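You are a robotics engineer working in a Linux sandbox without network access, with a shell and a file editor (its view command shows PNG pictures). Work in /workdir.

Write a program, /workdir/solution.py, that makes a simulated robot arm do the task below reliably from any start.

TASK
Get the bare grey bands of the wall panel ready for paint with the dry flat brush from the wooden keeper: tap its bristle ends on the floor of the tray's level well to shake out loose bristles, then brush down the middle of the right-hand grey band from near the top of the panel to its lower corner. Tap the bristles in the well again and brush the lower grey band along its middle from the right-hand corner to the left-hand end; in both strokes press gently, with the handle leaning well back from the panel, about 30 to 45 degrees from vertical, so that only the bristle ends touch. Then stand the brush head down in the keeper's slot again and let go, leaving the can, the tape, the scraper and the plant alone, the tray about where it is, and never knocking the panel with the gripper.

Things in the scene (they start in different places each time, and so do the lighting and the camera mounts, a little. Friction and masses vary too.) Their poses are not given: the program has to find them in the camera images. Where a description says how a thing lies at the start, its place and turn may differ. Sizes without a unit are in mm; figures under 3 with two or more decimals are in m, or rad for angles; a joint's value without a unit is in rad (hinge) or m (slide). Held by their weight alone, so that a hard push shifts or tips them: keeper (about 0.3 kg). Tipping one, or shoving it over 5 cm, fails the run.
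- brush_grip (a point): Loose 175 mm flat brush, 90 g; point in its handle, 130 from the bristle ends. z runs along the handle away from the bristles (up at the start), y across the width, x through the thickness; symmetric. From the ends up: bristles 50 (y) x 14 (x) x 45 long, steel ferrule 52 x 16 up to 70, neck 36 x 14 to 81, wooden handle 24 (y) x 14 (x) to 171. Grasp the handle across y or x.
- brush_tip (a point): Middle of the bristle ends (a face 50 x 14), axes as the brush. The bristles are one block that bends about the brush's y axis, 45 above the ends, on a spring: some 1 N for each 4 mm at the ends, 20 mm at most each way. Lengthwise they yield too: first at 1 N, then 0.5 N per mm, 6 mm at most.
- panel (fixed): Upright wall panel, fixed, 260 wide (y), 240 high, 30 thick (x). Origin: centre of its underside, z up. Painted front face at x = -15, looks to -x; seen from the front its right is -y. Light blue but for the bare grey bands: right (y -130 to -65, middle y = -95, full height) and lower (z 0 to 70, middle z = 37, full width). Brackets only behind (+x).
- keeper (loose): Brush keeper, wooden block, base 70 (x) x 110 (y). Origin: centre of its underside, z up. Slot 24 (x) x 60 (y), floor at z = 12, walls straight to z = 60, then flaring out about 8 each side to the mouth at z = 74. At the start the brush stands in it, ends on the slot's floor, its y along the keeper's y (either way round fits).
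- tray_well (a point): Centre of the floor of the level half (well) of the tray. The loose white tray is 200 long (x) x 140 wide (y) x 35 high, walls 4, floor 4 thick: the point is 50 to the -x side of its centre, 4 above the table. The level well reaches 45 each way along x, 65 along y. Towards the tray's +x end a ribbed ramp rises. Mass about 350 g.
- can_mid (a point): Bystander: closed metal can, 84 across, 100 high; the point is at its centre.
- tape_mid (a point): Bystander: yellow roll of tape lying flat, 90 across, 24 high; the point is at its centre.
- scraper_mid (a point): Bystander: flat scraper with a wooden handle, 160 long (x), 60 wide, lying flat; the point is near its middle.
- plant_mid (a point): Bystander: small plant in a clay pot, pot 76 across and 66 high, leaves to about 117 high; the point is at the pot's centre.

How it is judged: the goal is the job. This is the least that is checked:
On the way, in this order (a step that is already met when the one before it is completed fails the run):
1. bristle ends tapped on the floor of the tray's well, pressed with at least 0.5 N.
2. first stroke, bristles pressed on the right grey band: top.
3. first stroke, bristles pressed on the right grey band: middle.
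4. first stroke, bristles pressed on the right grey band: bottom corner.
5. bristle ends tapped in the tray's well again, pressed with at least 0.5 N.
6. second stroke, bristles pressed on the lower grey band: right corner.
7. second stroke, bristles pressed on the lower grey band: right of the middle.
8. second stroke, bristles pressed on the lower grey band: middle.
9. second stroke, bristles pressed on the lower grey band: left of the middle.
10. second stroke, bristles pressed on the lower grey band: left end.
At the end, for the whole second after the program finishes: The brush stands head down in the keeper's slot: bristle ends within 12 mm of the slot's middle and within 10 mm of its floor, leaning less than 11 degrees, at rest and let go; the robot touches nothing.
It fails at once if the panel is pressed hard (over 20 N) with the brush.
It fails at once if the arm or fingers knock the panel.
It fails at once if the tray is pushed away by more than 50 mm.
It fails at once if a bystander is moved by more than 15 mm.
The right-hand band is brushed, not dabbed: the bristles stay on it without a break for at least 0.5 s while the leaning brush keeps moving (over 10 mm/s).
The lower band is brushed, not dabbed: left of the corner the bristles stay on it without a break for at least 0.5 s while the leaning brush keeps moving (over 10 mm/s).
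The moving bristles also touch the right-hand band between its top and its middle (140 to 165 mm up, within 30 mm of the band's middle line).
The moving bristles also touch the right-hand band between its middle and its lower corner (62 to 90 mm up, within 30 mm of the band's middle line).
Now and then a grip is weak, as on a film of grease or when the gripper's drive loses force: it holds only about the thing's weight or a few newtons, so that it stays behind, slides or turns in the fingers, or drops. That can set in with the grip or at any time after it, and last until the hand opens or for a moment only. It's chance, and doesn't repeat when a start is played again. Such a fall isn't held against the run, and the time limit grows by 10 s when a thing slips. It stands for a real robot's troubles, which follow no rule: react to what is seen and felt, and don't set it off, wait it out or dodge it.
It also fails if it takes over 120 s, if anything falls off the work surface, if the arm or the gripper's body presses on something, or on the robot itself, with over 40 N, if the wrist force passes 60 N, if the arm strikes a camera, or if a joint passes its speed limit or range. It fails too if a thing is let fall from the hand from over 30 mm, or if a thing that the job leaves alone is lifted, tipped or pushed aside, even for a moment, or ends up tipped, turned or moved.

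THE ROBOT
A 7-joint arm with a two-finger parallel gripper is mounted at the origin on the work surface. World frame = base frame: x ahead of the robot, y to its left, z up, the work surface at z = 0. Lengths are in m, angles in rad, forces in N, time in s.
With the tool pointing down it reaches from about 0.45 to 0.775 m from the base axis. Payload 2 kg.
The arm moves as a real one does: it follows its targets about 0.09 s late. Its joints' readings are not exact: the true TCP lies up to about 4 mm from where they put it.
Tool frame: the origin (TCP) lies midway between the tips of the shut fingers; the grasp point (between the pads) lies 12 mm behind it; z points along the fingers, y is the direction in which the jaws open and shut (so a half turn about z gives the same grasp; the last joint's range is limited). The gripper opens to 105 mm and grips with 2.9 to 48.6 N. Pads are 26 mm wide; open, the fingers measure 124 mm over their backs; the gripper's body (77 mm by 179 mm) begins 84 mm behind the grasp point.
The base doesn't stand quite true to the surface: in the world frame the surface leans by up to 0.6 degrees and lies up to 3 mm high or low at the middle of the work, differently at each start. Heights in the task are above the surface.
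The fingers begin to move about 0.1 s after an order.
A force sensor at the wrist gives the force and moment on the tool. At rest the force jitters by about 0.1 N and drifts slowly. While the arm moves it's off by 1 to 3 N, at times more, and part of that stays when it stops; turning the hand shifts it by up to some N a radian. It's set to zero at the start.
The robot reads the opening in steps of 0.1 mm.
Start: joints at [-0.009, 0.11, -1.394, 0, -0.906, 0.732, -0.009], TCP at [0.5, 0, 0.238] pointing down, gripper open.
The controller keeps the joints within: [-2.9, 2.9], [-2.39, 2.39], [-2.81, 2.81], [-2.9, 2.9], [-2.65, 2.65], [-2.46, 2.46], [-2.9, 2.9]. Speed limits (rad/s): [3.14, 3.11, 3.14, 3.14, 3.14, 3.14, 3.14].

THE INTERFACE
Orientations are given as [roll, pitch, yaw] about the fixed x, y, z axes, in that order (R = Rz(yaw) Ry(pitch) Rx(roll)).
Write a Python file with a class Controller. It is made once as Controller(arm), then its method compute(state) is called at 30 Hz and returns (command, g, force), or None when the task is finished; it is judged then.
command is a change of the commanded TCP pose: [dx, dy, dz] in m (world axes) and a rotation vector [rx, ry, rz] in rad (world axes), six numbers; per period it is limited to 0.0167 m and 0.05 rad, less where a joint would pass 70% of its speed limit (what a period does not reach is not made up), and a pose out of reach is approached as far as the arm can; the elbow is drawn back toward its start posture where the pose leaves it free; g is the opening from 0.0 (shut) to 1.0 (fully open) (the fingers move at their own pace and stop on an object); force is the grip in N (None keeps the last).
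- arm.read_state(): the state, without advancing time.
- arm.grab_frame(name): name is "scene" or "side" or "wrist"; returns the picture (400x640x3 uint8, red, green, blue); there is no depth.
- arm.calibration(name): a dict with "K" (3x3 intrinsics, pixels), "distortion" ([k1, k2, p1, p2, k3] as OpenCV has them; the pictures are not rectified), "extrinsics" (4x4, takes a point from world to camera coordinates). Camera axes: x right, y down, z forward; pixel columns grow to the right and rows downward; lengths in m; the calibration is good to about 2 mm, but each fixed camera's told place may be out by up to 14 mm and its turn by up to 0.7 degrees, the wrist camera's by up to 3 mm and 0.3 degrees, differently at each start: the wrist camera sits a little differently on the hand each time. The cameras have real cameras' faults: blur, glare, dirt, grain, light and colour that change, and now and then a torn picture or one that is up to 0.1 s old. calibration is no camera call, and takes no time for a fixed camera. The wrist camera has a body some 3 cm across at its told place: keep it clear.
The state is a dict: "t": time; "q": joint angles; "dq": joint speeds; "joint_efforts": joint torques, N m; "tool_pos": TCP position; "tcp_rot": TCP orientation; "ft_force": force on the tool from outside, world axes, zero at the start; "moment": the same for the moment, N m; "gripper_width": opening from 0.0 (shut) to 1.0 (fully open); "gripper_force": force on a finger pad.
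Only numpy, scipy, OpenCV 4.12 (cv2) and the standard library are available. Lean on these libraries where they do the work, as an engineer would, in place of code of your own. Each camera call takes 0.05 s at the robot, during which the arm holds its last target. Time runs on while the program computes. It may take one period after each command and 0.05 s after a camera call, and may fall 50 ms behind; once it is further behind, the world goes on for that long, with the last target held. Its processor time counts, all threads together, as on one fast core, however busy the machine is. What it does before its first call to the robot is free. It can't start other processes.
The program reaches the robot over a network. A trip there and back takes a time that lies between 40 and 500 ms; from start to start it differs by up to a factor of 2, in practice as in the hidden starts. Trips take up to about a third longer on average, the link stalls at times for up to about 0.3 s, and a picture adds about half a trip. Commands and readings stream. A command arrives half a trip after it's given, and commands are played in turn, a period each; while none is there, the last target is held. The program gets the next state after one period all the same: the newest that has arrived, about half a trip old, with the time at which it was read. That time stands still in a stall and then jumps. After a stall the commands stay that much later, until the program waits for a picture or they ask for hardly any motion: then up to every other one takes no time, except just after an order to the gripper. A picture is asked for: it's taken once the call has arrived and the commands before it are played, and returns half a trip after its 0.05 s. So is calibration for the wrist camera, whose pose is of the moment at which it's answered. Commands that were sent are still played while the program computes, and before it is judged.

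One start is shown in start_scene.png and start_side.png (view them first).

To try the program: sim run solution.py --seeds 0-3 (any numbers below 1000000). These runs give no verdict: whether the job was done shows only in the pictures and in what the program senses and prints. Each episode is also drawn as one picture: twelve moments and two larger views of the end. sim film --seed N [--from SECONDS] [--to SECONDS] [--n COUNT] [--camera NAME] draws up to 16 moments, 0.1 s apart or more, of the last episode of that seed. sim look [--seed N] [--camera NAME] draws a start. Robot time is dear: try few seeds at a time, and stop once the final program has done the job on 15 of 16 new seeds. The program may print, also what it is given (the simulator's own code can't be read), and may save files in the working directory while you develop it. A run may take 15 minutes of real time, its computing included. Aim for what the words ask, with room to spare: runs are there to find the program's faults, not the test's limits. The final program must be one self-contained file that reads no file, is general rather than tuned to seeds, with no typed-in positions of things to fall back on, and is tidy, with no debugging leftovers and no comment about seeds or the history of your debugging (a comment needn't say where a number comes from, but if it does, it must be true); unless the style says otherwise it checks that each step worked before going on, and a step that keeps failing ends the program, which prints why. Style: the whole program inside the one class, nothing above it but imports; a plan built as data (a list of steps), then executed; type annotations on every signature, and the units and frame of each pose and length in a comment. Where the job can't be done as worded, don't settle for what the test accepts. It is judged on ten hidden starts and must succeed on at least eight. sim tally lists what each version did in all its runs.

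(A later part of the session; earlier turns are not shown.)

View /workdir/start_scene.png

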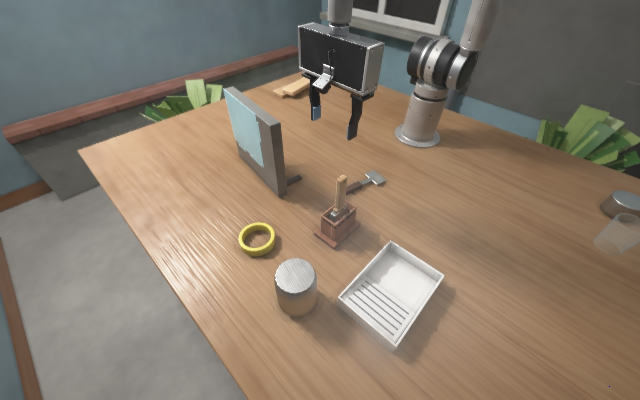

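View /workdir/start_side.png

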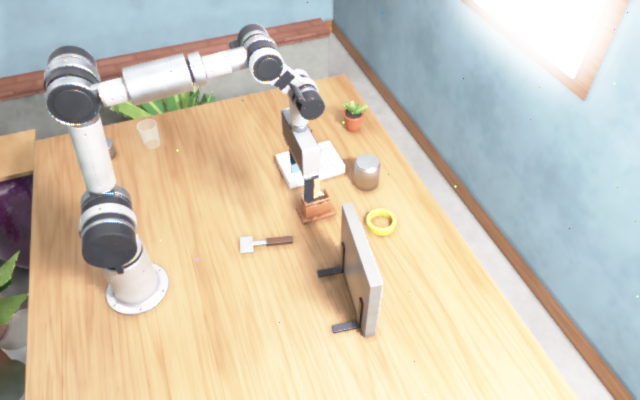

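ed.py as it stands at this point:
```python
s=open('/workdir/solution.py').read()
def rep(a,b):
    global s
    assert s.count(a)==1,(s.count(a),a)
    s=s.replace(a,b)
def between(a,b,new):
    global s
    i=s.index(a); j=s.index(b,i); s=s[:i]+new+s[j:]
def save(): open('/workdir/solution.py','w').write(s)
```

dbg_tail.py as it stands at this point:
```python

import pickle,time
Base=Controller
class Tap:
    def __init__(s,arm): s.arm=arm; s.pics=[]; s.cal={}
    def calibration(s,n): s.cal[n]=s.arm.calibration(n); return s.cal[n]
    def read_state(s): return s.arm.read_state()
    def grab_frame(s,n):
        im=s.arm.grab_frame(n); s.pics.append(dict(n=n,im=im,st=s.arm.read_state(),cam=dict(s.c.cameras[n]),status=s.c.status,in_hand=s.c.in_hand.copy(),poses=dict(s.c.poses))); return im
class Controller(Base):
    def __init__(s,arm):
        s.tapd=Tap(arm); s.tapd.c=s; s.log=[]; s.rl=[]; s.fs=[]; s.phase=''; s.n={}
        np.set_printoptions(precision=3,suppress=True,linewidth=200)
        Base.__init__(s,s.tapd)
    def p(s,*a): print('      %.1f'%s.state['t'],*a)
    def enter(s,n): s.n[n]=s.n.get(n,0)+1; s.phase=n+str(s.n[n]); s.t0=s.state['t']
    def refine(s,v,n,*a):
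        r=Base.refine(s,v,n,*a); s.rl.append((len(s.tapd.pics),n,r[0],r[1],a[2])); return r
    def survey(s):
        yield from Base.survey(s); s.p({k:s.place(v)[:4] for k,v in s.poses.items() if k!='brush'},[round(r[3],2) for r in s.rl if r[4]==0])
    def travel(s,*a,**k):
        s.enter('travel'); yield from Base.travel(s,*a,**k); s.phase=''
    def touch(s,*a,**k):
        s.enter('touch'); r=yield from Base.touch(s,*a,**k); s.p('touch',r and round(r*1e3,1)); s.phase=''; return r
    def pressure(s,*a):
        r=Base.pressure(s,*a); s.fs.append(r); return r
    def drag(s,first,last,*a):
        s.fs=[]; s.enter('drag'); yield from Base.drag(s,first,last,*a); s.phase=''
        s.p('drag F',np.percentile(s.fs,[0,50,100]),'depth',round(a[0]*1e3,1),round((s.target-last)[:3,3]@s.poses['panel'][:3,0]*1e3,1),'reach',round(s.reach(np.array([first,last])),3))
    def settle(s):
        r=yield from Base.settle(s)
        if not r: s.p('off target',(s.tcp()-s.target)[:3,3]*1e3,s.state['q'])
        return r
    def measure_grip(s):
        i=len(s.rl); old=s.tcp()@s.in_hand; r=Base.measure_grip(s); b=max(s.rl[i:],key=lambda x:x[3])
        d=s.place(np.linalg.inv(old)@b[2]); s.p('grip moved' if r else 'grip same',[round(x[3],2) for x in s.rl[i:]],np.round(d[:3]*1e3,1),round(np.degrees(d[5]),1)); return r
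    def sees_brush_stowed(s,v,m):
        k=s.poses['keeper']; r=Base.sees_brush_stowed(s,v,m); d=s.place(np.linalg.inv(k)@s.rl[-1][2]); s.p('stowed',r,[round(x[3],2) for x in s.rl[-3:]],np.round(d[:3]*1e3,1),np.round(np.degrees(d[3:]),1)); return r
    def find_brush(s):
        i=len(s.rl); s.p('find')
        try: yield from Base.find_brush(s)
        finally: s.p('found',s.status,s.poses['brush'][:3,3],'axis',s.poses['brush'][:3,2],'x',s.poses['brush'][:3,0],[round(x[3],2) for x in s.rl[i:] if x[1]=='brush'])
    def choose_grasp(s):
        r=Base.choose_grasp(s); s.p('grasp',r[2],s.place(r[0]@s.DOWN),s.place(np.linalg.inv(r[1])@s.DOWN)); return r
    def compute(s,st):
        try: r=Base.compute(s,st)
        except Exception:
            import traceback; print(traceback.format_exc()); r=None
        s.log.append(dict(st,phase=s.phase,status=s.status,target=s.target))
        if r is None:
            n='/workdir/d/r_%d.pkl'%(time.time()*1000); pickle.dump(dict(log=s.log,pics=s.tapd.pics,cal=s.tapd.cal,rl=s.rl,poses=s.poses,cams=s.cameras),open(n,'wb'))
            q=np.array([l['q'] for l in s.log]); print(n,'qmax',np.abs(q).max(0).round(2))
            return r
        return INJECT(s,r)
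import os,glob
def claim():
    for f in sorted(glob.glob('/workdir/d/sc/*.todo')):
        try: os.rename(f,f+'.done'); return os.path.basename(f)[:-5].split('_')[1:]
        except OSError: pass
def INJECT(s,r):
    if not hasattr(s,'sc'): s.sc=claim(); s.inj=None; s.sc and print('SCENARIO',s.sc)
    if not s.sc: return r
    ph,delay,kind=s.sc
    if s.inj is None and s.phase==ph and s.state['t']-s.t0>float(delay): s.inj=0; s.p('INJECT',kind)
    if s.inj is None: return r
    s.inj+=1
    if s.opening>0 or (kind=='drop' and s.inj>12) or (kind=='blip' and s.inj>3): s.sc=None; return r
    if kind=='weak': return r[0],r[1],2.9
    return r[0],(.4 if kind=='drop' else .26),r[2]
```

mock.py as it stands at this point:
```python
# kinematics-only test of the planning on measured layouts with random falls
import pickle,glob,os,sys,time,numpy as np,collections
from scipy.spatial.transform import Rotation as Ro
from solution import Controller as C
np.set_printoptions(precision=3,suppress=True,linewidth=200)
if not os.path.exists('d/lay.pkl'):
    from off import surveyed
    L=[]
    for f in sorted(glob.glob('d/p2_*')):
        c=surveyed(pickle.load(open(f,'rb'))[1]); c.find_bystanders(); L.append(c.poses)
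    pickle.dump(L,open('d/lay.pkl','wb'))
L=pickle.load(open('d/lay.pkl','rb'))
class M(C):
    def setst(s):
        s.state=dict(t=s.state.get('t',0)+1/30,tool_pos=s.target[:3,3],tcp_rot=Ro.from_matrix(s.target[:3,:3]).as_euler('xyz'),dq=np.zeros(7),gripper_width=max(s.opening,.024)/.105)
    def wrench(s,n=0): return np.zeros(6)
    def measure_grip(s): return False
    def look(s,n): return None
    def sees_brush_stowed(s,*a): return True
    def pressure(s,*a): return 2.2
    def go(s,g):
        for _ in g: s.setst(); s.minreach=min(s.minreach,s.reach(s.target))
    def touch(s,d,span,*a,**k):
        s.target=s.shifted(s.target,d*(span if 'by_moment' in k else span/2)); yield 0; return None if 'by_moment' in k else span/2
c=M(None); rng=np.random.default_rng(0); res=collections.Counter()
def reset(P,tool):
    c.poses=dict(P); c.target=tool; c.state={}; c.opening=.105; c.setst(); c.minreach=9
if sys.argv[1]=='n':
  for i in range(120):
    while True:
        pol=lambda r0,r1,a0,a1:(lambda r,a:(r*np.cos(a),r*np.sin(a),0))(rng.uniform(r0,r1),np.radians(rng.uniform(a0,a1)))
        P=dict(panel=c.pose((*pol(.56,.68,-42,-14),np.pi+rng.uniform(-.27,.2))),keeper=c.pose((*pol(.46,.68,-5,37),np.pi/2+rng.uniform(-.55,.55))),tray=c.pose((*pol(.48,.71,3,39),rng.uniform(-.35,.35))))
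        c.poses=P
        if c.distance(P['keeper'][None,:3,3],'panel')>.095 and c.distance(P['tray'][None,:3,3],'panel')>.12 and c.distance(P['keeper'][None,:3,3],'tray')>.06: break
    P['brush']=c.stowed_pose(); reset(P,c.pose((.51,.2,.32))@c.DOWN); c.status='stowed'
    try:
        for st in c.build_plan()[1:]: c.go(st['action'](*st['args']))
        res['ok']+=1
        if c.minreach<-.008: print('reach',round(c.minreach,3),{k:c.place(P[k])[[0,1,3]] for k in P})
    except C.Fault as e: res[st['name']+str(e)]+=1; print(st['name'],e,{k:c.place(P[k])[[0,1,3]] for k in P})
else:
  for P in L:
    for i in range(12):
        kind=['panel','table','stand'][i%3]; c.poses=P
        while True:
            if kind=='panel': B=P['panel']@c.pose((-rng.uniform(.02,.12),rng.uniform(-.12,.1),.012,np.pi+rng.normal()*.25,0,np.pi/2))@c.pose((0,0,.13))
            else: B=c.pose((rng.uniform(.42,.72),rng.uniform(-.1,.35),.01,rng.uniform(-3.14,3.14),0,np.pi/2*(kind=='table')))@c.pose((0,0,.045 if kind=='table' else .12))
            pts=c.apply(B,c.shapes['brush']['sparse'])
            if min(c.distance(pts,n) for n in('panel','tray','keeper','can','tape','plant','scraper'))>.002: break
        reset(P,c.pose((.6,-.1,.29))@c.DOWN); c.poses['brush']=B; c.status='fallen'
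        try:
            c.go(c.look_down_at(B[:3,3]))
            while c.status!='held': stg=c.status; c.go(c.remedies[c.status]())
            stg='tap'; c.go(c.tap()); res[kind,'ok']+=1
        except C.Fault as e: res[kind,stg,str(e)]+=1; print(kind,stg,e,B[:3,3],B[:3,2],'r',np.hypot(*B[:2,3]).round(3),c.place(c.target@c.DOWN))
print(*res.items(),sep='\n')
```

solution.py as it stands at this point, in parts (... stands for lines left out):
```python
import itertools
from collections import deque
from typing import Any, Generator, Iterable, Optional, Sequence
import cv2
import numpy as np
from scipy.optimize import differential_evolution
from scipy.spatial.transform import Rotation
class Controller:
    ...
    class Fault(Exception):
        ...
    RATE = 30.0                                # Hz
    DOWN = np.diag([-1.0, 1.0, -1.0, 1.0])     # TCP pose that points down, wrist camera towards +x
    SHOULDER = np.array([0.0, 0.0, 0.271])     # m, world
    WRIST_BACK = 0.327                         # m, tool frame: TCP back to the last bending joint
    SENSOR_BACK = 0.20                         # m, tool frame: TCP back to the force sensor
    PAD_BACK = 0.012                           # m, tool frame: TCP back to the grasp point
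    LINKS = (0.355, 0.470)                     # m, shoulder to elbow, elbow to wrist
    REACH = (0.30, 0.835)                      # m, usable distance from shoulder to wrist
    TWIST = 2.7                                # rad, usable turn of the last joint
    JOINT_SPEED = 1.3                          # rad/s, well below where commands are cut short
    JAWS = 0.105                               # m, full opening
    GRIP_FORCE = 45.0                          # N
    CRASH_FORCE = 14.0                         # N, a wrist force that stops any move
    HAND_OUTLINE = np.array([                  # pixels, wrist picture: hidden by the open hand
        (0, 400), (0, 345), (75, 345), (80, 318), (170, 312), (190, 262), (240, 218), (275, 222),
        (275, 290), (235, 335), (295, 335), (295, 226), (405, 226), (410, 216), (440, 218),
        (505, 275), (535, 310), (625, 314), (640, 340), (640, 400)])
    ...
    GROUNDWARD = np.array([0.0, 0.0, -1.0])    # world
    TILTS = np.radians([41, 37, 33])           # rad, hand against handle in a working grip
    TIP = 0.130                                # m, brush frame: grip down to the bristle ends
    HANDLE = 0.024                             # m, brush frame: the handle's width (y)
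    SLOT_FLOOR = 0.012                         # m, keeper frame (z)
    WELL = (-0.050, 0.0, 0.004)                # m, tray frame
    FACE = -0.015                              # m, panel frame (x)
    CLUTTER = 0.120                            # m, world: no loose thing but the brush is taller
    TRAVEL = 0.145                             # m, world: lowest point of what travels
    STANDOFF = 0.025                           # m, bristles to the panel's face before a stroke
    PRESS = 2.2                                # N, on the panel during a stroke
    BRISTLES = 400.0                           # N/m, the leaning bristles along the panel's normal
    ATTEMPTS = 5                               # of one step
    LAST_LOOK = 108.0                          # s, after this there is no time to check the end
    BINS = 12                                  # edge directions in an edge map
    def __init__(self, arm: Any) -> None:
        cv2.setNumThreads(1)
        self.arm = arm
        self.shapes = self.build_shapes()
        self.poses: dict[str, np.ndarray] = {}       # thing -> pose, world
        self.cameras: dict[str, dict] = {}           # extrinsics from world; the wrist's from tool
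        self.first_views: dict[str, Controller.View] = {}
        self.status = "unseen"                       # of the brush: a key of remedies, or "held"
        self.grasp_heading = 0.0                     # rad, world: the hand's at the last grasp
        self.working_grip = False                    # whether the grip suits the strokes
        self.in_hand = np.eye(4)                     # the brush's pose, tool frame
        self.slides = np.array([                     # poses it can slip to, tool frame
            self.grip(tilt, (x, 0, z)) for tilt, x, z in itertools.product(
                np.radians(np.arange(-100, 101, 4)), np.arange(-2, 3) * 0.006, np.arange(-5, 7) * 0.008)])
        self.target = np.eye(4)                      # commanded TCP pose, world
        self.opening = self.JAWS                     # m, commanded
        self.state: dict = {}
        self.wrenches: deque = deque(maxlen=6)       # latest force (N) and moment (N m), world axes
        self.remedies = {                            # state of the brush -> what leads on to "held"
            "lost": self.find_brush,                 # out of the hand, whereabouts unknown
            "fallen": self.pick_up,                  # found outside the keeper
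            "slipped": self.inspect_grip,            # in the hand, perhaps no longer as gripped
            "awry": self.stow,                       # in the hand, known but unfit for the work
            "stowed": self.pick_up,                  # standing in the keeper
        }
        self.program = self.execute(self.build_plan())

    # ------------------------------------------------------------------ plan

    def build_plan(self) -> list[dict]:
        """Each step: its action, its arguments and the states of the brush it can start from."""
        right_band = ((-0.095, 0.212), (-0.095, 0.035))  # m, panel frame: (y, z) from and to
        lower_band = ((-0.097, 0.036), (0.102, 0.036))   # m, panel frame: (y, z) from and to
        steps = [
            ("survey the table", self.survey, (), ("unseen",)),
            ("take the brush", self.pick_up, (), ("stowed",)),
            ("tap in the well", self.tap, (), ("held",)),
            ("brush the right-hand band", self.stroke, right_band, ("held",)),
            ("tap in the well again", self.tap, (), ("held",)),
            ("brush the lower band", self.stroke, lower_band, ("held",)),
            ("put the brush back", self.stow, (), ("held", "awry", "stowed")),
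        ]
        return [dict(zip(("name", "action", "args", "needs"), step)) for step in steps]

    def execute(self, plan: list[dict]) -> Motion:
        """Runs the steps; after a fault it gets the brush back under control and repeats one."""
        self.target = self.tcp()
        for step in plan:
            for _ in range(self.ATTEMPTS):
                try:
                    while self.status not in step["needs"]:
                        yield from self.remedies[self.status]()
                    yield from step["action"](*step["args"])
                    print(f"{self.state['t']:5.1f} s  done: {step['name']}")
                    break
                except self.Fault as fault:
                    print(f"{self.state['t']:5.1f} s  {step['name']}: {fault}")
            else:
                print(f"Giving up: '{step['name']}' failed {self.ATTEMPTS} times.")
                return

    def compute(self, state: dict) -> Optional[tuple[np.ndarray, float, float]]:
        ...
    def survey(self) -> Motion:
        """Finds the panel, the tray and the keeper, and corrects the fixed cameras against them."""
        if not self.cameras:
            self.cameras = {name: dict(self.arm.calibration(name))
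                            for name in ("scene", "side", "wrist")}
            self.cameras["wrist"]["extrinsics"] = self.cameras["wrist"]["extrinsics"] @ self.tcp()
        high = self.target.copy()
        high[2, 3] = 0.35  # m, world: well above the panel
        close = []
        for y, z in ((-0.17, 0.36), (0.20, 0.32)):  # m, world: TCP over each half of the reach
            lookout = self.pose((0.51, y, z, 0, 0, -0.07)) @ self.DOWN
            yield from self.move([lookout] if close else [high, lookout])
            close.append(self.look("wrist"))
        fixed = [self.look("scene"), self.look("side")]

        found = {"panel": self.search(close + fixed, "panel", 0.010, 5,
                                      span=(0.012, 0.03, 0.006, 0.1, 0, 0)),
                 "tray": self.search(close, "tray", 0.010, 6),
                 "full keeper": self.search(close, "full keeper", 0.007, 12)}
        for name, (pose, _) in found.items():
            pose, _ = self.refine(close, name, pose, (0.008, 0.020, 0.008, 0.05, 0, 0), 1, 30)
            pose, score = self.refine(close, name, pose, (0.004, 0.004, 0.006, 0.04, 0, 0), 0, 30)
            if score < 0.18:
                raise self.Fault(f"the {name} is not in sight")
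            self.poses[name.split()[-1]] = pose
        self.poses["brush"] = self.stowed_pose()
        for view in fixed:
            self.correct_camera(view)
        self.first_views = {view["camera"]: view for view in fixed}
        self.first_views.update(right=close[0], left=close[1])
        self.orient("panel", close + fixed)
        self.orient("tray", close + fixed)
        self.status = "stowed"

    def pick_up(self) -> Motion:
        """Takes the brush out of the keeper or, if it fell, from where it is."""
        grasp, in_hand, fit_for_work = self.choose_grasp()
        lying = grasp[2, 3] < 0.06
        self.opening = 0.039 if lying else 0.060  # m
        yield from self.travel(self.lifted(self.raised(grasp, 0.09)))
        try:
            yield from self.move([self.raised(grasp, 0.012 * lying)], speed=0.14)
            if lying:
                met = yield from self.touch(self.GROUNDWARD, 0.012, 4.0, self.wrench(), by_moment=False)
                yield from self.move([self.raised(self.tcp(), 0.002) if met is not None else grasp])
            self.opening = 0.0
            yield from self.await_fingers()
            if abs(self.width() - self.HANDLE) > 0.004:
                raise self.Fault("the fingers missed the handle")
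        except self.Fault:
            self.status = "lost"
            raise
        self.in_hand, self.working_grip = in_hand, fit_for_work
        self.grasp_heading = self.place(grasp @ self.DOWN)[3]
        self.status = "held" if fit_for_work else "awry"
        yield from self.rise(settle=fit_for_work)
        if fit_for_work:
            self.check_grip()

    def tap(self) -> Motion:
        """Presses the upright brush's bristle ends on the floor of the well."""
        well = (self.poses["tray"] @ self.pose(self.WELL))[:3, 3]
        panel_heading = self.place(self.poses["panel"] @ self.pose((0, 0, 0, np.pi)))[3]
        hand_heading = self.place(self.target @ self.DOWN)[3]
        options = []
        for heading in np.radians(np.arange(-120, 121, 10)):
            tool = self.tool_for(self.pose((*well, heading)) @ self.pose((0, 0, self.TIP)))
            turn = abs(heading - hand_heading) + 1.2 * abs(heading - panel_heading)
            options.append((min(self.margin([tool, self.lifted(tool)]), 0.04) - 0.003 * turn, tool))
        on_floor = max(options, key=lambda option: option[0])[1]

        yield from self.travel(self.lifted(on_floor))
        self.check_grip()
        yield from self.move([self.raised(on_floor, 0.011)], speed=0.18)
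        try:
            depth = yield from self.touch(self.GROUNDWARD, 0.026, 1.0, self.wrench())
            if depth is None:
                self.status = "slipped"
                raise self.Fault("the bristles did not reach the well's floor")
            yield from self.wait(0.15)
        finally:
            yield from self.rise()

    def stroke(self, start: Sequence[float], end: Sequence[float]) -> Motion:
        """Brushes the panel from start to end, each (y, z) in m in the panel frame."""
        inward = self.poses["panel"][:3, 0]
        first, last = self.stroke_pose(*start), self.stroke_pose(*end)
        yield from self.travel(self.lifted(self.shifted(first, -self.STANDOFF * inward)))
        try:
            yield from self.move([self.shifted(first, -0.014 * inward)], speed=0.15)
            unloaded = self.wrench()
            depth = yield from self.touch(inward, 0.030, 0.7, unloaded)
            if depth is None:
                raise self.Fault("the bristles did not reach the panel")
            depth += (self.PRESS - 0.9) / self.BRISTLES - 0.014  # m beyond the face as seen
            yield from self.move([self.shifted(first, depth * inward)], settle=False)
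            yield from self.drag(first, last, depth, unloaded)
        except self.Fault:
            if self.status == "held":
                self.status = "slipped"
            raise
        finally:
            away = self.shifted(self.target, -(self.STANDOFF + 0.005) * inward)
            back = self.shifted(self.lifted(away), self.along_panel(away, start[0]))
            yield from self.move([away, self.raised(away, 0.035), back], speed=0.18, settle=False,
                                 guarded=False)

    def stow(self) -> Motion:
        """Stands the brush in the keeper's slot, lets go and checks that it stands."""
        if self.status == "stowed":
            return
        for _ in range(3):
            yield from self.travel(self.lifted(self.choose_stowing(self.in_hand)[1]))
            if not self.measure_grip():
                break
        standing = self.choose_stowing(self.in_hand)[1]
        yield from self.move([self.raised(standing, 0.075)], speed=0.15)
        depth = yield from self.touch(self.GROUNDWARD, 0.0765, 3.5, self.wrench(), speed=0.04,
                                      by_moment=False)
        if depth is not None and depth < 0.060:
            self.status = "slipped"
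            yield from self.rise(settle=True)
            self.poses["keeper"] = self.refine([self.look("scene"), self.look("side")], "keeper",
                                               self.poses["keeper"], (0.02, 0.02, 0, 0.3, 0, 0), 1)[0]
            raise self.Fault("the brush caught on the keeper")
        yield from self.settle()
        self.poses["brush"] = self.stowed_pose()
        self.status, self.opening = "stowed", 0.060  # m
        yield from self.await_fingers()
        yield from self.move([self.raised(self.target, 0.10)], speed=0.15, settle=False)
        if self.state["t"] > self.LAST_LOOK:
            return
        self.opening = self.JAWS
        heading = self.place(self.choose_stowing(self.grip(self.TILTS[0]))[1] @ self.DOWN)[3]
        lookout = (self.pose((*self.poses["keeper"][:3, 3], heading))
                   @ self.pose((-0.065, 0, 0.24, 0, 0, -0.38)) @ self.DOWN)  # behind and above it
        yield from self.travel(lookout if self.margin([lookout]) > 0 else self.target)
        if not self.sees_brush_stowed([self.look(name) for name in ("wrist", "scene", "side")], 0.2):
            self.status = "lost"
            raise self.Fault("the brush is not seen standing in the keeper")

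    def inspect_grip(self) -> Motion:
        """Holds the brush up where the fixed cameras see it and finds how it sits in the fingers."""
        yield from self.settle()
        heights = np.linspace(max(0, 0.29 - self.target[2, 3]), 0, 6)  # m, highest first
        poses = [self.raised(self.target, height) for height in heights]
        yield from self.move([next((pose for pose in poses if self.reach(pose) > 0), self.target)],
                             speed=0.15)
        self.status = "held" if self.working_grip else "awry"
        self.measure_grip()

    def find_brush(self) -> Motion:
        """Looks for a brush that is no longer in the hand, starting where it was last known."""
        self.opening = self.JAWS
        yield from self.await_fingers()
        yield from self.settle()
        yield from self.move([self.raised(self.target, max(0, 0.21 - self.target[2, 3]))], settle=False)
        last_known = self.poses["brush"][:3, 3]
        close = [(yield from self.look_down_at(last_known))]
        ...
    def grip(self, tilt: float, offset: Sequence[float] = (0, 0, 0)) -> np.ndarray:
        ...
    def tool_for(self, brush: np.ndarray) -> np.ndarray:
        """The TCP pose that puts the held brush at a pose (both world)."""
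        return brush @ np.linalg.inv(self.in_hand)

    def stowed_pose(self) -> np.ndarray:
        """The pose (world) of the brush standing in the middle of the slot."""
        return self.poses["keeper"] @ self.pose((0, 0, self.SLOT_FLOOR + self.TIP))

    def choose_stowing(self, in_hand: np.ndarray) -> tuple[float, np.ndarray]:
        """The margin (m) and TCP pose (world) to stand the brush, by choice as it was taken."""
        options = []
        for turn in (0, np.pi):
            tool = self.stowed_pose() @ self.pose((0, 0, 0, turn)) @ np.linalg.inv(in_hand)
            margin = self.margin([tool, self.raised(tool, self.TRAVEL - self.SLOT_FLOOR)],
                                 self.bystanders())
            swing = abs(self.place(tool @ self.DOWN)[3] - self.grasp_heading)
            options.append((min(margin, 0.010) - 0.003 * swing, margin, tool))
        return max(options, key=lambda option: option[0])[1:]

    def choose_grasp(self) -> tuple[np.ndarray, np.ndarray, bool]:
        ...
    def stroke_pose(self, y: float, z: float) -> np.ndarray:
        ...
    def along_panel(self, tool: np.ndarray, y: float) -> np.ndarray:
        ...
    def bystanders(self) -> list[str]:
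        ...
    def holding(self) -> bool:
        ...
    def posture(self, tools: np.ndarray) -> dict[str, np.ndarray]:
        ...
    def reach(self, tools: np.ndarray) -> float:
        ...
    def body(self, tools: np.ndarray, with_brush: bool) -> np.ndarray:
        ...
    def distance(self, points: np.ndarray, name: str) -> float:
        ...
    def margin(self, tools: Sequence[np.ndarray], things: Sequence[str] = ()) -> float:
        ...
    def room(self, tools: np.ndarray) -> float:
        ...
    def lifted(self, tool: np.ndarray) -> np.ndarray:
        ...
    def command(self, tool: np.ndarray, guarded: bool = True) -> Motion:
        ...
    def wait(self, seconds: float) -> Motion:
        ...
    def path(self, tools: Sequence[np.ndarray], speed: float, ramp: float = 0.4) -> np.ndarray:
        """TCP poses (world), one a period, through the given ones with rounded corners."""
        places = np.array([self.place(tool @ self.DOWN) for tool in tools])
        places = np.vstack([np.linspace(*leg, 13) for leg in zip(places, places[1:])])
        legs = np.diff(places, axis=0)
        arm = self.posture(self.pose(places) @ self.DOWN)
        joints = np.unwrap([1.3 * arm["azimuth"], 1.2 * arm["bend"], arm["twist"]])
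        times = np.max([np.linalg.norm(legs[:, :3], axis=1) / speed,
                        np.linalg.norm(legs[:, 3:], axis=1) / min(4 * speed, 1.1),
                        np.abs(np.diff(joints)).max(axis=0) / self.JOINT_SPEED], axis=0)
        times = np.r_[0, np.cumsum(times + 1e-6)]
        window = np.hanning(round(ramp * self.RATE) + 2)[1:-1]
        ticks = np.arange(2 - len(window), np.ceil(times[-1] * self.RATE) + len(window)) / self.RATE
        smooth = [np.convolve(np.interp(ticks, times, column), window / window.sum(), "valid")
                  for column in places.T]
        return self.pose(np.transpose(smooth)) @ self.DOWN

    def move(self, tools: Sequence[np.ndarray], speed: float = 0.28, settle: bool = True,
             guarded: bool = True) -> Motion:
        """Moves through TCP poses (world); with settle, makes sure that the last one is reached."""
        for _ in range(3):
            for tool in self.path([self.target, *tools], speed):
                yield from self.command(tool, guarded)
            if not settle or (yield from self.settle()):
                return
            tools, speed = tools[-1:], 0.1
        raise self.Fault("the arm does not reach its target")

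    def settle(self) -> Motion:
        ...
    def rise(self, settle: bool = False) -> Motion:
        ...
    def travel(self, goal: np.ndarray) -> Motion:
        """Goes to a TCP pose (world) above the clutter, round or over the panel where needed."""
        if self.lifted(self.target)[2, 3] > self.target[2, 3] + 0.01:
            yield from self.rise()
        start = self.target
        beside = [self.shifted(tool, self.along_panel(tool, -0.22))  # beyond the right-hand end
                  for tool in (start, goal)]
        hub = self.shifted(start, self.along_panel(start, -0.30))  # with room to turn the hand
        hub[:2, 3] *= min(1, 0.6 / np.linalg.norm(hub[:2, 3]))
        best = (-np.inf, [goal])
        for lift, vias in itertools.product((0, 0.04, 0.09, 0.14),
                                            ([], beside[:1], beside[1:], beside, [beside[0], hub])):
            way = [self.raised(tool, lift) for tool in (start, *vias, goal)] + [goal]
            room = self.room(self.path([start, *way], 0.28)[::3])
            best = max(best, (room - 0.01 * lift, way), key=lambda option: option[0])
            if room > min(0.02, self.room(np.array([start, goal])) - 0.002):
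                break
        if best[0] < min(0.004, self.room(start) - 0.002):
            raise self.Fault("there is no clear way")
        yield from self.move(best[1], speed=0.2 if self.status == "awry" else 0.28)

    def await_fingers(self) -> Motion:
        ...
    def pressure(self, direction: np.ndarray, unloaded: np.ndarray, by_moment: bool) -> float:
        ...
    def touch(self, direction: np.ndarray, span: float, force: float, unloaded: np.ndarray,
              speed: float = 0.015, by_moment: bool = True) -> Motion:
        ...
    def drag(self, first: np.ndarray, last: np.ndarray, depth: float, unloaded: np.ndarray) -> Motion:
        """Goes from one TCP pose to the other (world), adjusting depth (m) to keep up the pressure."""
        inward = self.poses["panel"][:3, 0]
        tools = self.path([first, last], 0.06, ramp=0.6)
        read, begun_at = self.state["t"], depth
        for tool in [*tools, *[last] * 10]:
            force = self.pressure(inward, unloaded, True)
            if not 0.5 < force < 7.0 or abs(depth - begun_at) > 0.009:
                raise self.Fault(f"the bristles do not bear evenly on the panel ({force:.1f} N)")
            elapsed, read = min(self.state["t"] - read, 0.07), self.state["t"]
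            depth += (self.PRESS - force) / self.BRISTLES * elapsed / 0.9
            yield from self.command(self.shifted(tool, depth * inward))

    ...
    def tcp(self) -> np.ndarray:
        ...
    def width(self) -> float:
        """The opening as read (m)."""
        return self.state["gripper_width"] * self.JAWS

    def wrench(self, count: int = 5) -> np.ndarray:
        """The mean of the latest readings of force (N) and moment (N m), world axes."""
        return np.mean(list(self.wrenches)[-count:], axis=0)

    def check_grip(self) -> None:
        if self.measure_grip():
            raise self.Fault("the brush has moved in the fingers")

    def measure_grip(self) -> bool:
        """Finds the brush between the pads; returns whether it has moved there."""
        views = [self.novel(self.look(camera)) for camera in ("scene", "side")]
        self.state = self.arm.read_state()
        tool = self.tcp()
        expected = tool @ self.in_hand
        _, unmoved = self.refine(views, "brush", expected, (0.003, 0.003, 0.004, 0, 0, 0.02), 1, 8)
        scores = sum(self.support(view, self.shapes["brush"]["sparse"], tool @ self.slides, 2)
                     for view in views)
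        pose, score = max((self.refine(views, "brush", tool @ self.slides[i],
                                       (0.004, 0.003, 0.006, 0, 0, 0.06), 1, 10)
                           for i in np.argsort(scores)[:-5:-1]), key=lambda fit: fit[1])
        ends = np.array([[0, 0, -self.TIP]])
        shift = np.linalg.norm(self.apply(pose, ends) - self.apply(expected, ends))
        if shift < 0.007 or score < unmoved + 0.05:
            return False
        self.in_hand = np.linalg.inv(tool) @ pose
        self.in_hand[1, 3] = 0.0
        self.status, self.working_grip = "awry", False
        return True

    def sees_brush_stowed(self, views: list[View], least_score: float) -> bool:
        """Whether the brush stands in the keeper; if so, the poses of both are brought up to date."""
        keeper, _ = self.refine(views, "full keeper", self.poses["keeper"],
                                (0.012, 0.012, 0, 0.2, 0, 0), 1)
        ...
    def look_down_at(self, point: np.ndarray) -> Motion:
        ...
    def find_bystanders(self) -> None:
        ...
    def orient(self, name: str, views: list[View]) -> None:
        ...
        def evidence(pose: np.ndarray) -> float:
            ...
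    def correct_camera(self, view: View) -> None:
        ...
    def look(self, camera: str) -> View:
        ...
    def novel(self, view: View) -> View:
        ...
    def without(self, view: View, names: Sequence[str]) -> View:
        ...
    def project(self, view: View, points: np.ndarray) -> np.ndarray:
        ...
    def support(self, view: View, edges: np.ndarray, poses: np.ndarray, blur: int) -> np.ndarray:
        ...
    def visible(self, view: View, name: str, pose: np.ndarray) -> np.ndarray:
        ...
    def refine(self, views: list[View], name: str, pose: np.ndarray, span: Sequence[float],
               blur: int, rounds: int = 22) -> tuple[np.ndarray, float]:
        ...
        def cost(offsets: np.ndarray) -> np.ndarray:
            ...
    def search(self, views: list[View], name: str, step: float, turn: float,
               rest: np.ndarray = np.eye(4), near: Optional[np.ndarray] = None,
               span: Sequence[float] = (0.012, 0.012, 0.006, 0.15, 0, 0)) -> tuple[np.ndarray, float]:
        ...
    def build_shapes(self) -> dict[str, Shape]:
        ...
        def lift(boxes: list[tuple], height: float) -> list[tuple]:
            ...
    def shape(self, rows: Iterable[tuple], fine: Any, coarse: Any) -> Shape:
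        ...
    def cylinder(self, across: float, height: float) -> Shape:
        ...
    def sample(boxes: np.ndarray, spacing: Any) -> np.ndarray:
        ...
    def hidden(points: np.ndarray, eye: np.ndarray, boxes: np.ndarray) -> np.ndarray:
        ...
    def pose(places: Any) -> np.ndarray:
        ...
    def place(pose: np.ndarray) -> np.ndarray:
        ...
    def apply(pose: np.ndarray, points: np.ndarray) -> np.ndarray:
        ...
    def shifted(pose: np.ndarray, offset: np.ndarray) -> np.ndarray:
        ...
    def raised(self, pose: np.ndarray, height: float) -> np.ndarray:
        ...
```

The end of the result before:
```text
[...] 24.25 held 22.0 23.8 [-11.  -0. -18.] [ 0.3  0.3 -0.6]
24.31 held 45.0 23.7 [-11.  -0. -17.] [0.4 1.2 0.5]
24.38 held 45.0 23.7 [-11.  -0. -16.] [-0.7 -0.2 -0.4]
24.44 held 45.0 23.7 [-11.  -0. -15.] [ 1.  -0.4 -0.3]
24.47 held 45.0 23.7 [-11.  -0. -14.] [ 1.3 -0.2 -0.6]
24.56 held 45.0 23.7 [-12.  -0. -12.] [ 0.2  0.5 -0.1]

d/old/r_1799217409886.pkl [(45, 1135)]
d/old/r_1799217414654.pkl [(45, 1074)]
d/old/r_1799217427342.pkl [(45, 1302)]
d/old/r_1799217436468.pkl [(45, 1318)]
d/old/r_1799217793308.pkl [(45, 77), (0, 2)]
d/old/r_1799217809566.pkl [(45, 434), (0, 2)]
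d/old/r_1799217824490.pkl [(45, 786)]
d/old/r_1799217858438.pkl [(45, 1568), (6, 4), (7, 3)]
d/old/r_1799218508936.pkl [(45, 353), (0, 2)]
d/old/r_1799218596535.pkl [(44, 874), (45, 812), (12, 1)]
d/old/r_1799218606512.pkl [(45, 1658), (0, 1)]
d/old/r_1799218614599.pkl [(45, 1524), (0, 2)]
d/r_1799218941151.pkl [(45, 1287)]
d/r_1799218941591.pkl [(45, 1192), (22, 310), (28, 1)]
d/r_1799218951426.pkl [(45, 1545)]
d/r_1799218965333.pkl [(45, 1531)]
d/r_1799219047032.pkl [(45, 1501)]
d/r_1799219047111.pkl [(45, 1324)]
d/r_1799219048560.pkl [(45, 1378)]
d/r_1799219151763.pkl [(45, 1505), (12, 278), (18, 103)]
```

```bash
cd /workdir; python3 - <<'E'
from ed import *
between("        self.remedies = {","        self.program =",'''        self.remedies = {                            # state of the brush -> what to do about it
            "lost": self.find_brush,                 # out of the hand, whereabouts unknown
            "fallen": self.pick_up,                  # found outside the keeper
            "stowed": self.pick_up,                  # standing in the keeper
            "slipped": self.inspect_grip,            # in the hand, perhaps no longer as gripped
            "awry": self.stow,                       # in the hand, but the grip is unfit for work
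            "held": self.stow,                       # in the hand, fit for work
        }
''')
rep('''# of the brush: a key of remedies, or "held"''','''# of the brush: later a key of remedies''')
rep('''        self.working_grip = False                    # whether the grip suits the strokes
''','''        self.slips = 0                               # seen since the last grasp
        self.face_range = (-0.014, 0.022)            # m, panel frame (x): about the face as seen
''')
between("    def build_plan(","    def execute(",'''    def build_plan(self) -> list[dict]:
        """Each step: its action, its arguments and the states of the brush it can start from."""
        steps = [
            ("survey the table", self.survey, (), ("unseen",)),
            ("take the brush", self.pick_up, (), ("stowed", "fallen")),
            ("tap in the well", self.tap, (), ("held",)),
            ("brush the right-hand band", self.stroke, self.RIGHT_BAND, ("held",)),
            ("tap in the well again", self.tap, (), ("held",)),
            ("brush the lower band", self.stroke, self.LOWER_BAND, ("held",)),
            ("put the brush back", self.stow, (), ("held", "awry", "stowed")),
            ("see that it stands", self.confirm, (), ("stowed",)),
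        ]
        return [dict(zip(("name", "action", "args", "needs"), step)) for step in steps]

''')
rep('''    CLUTTER = ''','''    RIGHT_BAND = ((-0.095, 0.212), (-0.095, 0.035))  # m, panel frame: a stroke's (y, z), from and to
    LOWER_BAND = ((-0.097, 0.036), (0.102, 0.036))   # m, panel frame: a stroke's (y, z), from and to
    CLUTTER = ''')
rep("for y, z in ((-0.17, 0.36), (0.20, 0.32)):","for x, y, z in ((0.485, -0.18, 0.375), (0.51, 0.20, 0.32)):")
rep("self.pose((0.51, y, z,","self.pose((x, y, z,")
rep('''            pose, score = self.refine(close, name, pose, (0.004, 0.004, 0.006, 0.04, 0, 0), 0, 30)
            if score < 0.18:
''','''            pose, _ = self.refine(close, name, pose, (0.004, 0.004, 0.006, 0.04, 0, 0), 0, 30)
            if max(self.support(view, self.visible(view, name, pose), pose[None], 1)[0]
                   for view in close) < 0.18:
''')
between("    def pick_up(","    def find_brush(",'''    def pick_up(self) -> Motion:
        """Takes the brush out of the keeper or, if it fell, from where it is."""
        grasp, in_hand, fit_for_work = self.choose_grasp()
        lying = grasp[2, 3] < 0.06
        self.opening = 0.039 if lying else 0.060  # m
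        at_handle = np.linalg.norm((grasp - self.target)[:3, 3]) < 0.05  # just after letting go
        if not (at_handle and grasp[:3, 1] @ self.target[:3, 1] > 0.98):
            yield from self.travel(self.lifted(self.raised(grasp, 0.09)), 0.10 * at_handle)
        try:
            yield from self.move([self.raised(grasp, 0.012 * lying)], speed=0.16)
            if lying:
                met = yield from self.touch(self.GROUNDWARD, 0.012, 4.0, self.wrench(), by_moment=False)
                yield from self.move([self.raised(self.tcp(), 0.002) if met is not None else grasp])
            self.opening = 0.0
            yield from self.await_fingers()
            if abs(self.width() - self.HANDLE) > 0.004:
                raise self.Fault("the fingers missed the handle")
        except self.Fault:
            self.status = "lost"
            raise
        self.in_hand, self.slips = in_hand, 0
        self.grasp_heading = self.place(grasp @ self.DOWN)[3]
        self.status = "held" if fit_for_work else "awry"
        yield from self.move([self.lifted(self.target)], speed=0.2, settle=fit_for_work)
        if fit_for_work:
            self.check_grip()

    def tap(self) -> Motion:
        """Presses the upright brush's bristle ends on the floor of the well."""
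        upright = self.choose_tapping()
        yield from self.travel(self.lifted(self.tool_for(upright)))
        self.check_grip()
        yield from self.move([self.raised(self.tool_for(upright), 0.011)], speed=0.2)
        if (yield from self.touch(self.GROUNDWARD, 0.026, 1.0, self.wrench())) is None:
            self.status = "slipped"
            raise self.Fault("the bristles did not reach the well's floor")
        yield from self.wait(0.15)

    def stroke(self, start: Sequence[float], end: Sequence[float]) -> Motion:
        """Brushes the panel from start to end, each (y, z) in m in the panel frame."""
        inward = self.poses["panel"][:3, 0]
        yield from self.travel(self.lifted(self.shifted(self.stroke_pose(*start), -self.STANDOFF * inward)))
        self.check_grip()
        first, last = self.stroke_pose(*start), self.stroke_pose(*end)
        near, far = self.face_range
        try:
            yield from self.move([self.shifted(first, near * inward)], speed=0.18)
            unloaded = self.wrench()
            come = yield from self.touch(inward, far - near, 0.7, unloaded)
            if come is None:
                raise self.Fault("the bristles did not reach the panel")
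            face = near + come - 0.9 / self.BRISTLES  # m: they are bent by the time they are felt
            depth = face + self.PRESS / self.BRISTLES
            yield from self.move([self.shifted(first, depth * inward)], settle=False)
            yield from self.drag(first, last, depth, unloaded)
            self.face_range = (face - 0.010, face + 0.015)
        except self.Fault:
            self.status = "slipped" if self.status == "held" else self.status
            yield from self.leave_panel()
            raise
        yield from self.leave_panel()

    def leave_panel(self) -> Motion:
        """Backs off the face and rises before the right-hand band, where the reach is best."""
        away = self.shifted(self.target, -(self.STANDOFF + 0.005) * self.poses["panel"][:3, 0])
        back = self.shifted(self.lifted(away), self.along_panel(away, self.RIGHT_BAND[0][0]))
        yield from self.move([away, self.raised(away, min(0.035, back[2, 3] - away[2, 3])), back],
                             speed=0.22, settle=False, guarded=False)

    def stow(self) -> Motion:
        """Stands the brush in the keeper's slot and lets go."""
        if self.status == "stowed":
            return
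        for _ in range(3):
            yield from self.travel(self.lifted(self.choose_stowing(self.in_hand)[1]))
            if self.measure_grip() < 0.015:
                break
        standing = self.choose_stowing(self.in_hand)[1]
        yield from self.move([self.raised(standing, 0.075)], speed=0.18)
        depth = yield from self.touch(self.GROUNDWARD, 0.0765, 3.5, self.wrench(), speed=0.045,
                                      by_moment=False)
        if depth is not None and depth < 0.060:
            self.status = "slipped"
            yield from self.move([self.lifted(self.target)], speed=0.2)
            self.poses["keeper"] = self.refine([self.look("scene"), self.look("side")], "keeper",
                                               self.poses["keeper"], (0.02, 0.02, 0, 0.3, 0, 0), 1)[0]
            raise self.Fault("the brush caught on the keeper")
        yield from self.settle()
        self.poses["brush"] = self.stowed_pose()
        self.status, self.opening = "stowed", 0.060  # m
        yield from self.await_fingers()

    def confirm(self) -> Motion:
        """Takes the hand away and looks whether the brush stands in the keeper."""
        yield from self.move([self.raised(self.target, max(0, 0.235 - self.target[2, 3]))],
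                             speed=0.18, settle=False)
        if self.state["t"] > self.LAST_LOOK:
            print("No time is left for a last look at the brush.")
            return
        self.opening = self.JAWS
        heading = self.place(self.choose_stowing(self.grip(self.TILTS[0]))[1] @ self.DOWN)[3]
        lookout = (self.pose((*self.poses["keeper"][:3, 3], heading))
                   @ self.pose((-0.065, 0, 0.24, 0, 0, -0.38)) @ self.DOWN)  # behind and above it
        yield from self.travel(lookout if self.margin([lookout]) > 0 else self.target)
        if not self.sees_brush_stowed([self.look(name) for name in ("wrist", "scene", "side")], 0.2):
            self.status = "lost"
            raise self.Fault("the brush is not seen standing in the keeper")

    def inspect_grip(self) -> Motion:
        """Holds the brush up where the fixed cameras see it and finds how it sits in the fingers."""
        yield from self.settle()
        heights = np.linspace(max(0, 0.29 - self.target[2, 3]), 0, 6)  # m, highest first
        poses = [self.raised(self.target, height) for height in heights]
        yield from self.move([next((pose for pose in poses if self.reach(pose) > 0), self.target)],
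                             speed=0.18)
        self.measure_grip()
        self.slips += 1
        self.status = "awry" if self.grip_flaw() else "held"

''')
rep('''    def choose_stowing(''','''    def choose_tapping(self) -> np.ndarray:
        """The pose (world) of the brush upright in the well, turned so that the hand has room."""
        well = (self.poses["tray"] @ self.pose(self.WELL))[:3, 3]
        panel_heading = self.place(self.poses["panel"] @ self.pose((0, 0, 0, np.pi)))[3]
        hand_heading = self.place(self.target @ self.DOWN)[3]
        options = []
        for heading in np.radians(np.arange(-120, 121, 10)):
            brush = self.pose((*well, heading)) @ self.pose((0, 0, self.TIP))
            tool = self.tool_for(brush)
            swing = abs(heading - hand_heading) + 1.2 * abs(heading - panel_heading)
            options.append((min(self.margin([tool, self.lifted(tool)]), 0.04) - 0.003 * swing, brush))
        return max(options, key=lambda option: option[0])[1]

    def choose_stowing(''')
between("    def rise(",'        beside = [','''    def travel(self, goal: np.ndarray, rise: float = 0.0) -> Motion:
        """Goes to a TCP pose (world): straight up, by at least rise (m), then clear of the panel."""
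        start = self.lifted(self.raised(self.target, rise))
''')
rep("self.move(best[1], speed=0.2 if self.status == \"awry\" else 0.28)","self.move([start, *best[1]], speed=0.25 if self.status == \"awry\" else 0.34)")
rep("min(4 * speed, 1.1)","min(5 * speed, 1.3)")
rep("JOINT_SPEED = 1.3  ","JOINT_SPEED = 1.5  ")
rep("speed: float = 0.28, settle","speed: float = 0.34, settle")
rep("self.path([first, last], 0.06, ramp=0.6)","self.path([first, last], 0.065, ramp=0.6)")
rep("*[last] * 10]","*[last] * 8]")
between("    def check_grip(","        views = [self.novel(self.look(camera))",'''    def check_grip(self) -> None:
        """Brings the brush's pose in the hand up to date; faults if the grip will not do."""
        self.slips += self.measure_grip() > 0.010
        flaw = self.grip_flaw()
        if flaw:
            self.status = "awry"
            raise self.Fault(flaw)

    def grip_flaw(self) -> str:
        """Why the strokes cannot be made with the present grip; empty if they can."""
        _, _, slide, _, _, pitch = self.place(np.linalg.inv(self.in_hand) @ self.pose((0, 0, -self.PAD_BACK))
                                              @ self.DOWN)
        if self.state["gripper_force"] < 0.7 * self.GRIP_FORCE:
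            return "the grip has gone weak"
        if self.slips > 1:
            return "the brush keeps moving in the fingers"
        corners = [self.stroke_pose(*point) for point in (*self.RIGHT_BAND, *self.LOWER_BAND)]
        if abs(slide) > 0.012 or not 0.5 < -pitch < 0.87 or (self.slips and self.margin(corners) < 0.012):
            return "the brush has moved too far in the fingers"
        return ""

    def measure_grip(self) -> float:
        """Finds the brush between the pads; returns how far (m) its ends have moved."""
''')
between("        if shift < 0.007 or","    def sees_brush",'''        if shift < 0.005 or score < unmoved + 0.03:
            return 0.0
        self.in_hand = np.linalg.inv(tool) @ pose
        self.in_hand[1, 3] = 0.0
        return float(shift)

''')
rep("np.arange(-2, 3) * 0.006","(-0.006, 0, 0.006)")
rep("(0.004, 0.003, 0.006, 0, 0, 0.06)","(0.003, 0.003, 0.006, 0, 0, 0.06)")
save()
s=open('dbg_tail.py').read()
s=s.replace("print(n,'qmax',np.abs(q).max(0).round(2))","""print(n,'qmax',np.abs(q).max(0).round(2),'hand-panel mm',round(1e3*min(s.distance(s.body(l['target'],False),'panel') for l in s.log[100::4])),'weak',sum(l['status']=='held' and l['gripper_force']<30 for l in s.log))""")
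s=s.replace("'reach',round","'lean',[round(np.degrees(np.arccos((t@s.in_hand)[2,2])),1).item() for t in (first,last)],'reach',round")
open('dbg_tail.py','w').write(s)
s=open('mock.py').read()
s=s.replace("dq=np.zeros(7),","dq=np.zeros(7),gripper_force=45,").replace("return False","return 0.")
s=s.replace("s.minreach=min(s.minreach,s.reach(s.target))","s.minreach=min(s.minreach,s.reach(s.target)); s.gap=min(s.gap,s.distance(s.body(s.target,False),'panel'))").replace("c.minreach=9","c.minreach=9; c.gap=9; c.face_range=(-.014,.014); c.grasp_heading=0").replace("if c.minreach<-.008: print('reach',","if c.minreach<-.008 or c.gap<.02: print('gap',round(c.gap,3),'reach',").replace("range(120)","range(60)")
open('mock.py','w').write(s)
E
export OMP_NUM_THREADS=1; python3 -W ignore mock.py f > f.txt 2>&1 & python3 mock.py n; wait; tail -7 f.txt; grep -v "no room" f.txt | head
```

```text
('ok', 60)
(('panel', 'ok'), 25)
(('table', 'ok'), 27)
(('stand', 'ok'), 39)
(('panel', 'fallen', 'there is no room to grasp the brush'), 13)
(('table', 'fallen', 'there is no room to grasp the brush'), 13)
(('stand', 'fallen', 'there is no room to grasp the brush'), 1)
(('panel', 'awry', 'there is no clear way'), 2)
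panel awry there is no clear way [ 0.808 -0.252  0.014] [0.962 0.274 0.   ] r 0.846 [ 0.81  -0.252  0.147 -2.864  0.     0.175]
panel awry there is no clear way [ 0.818 -0.232  0.014] [0.968 0.252 0.   ] r 0.85 [ 0.82  -0.232  0.147 -2.887  0.     0.175]
(('panel', 'ok'), 25)
(('table', 'ok'), 27)
(('stand', 'ok'), 39)
(('panel', 'awry', 'there is no clear way'), 2)
```

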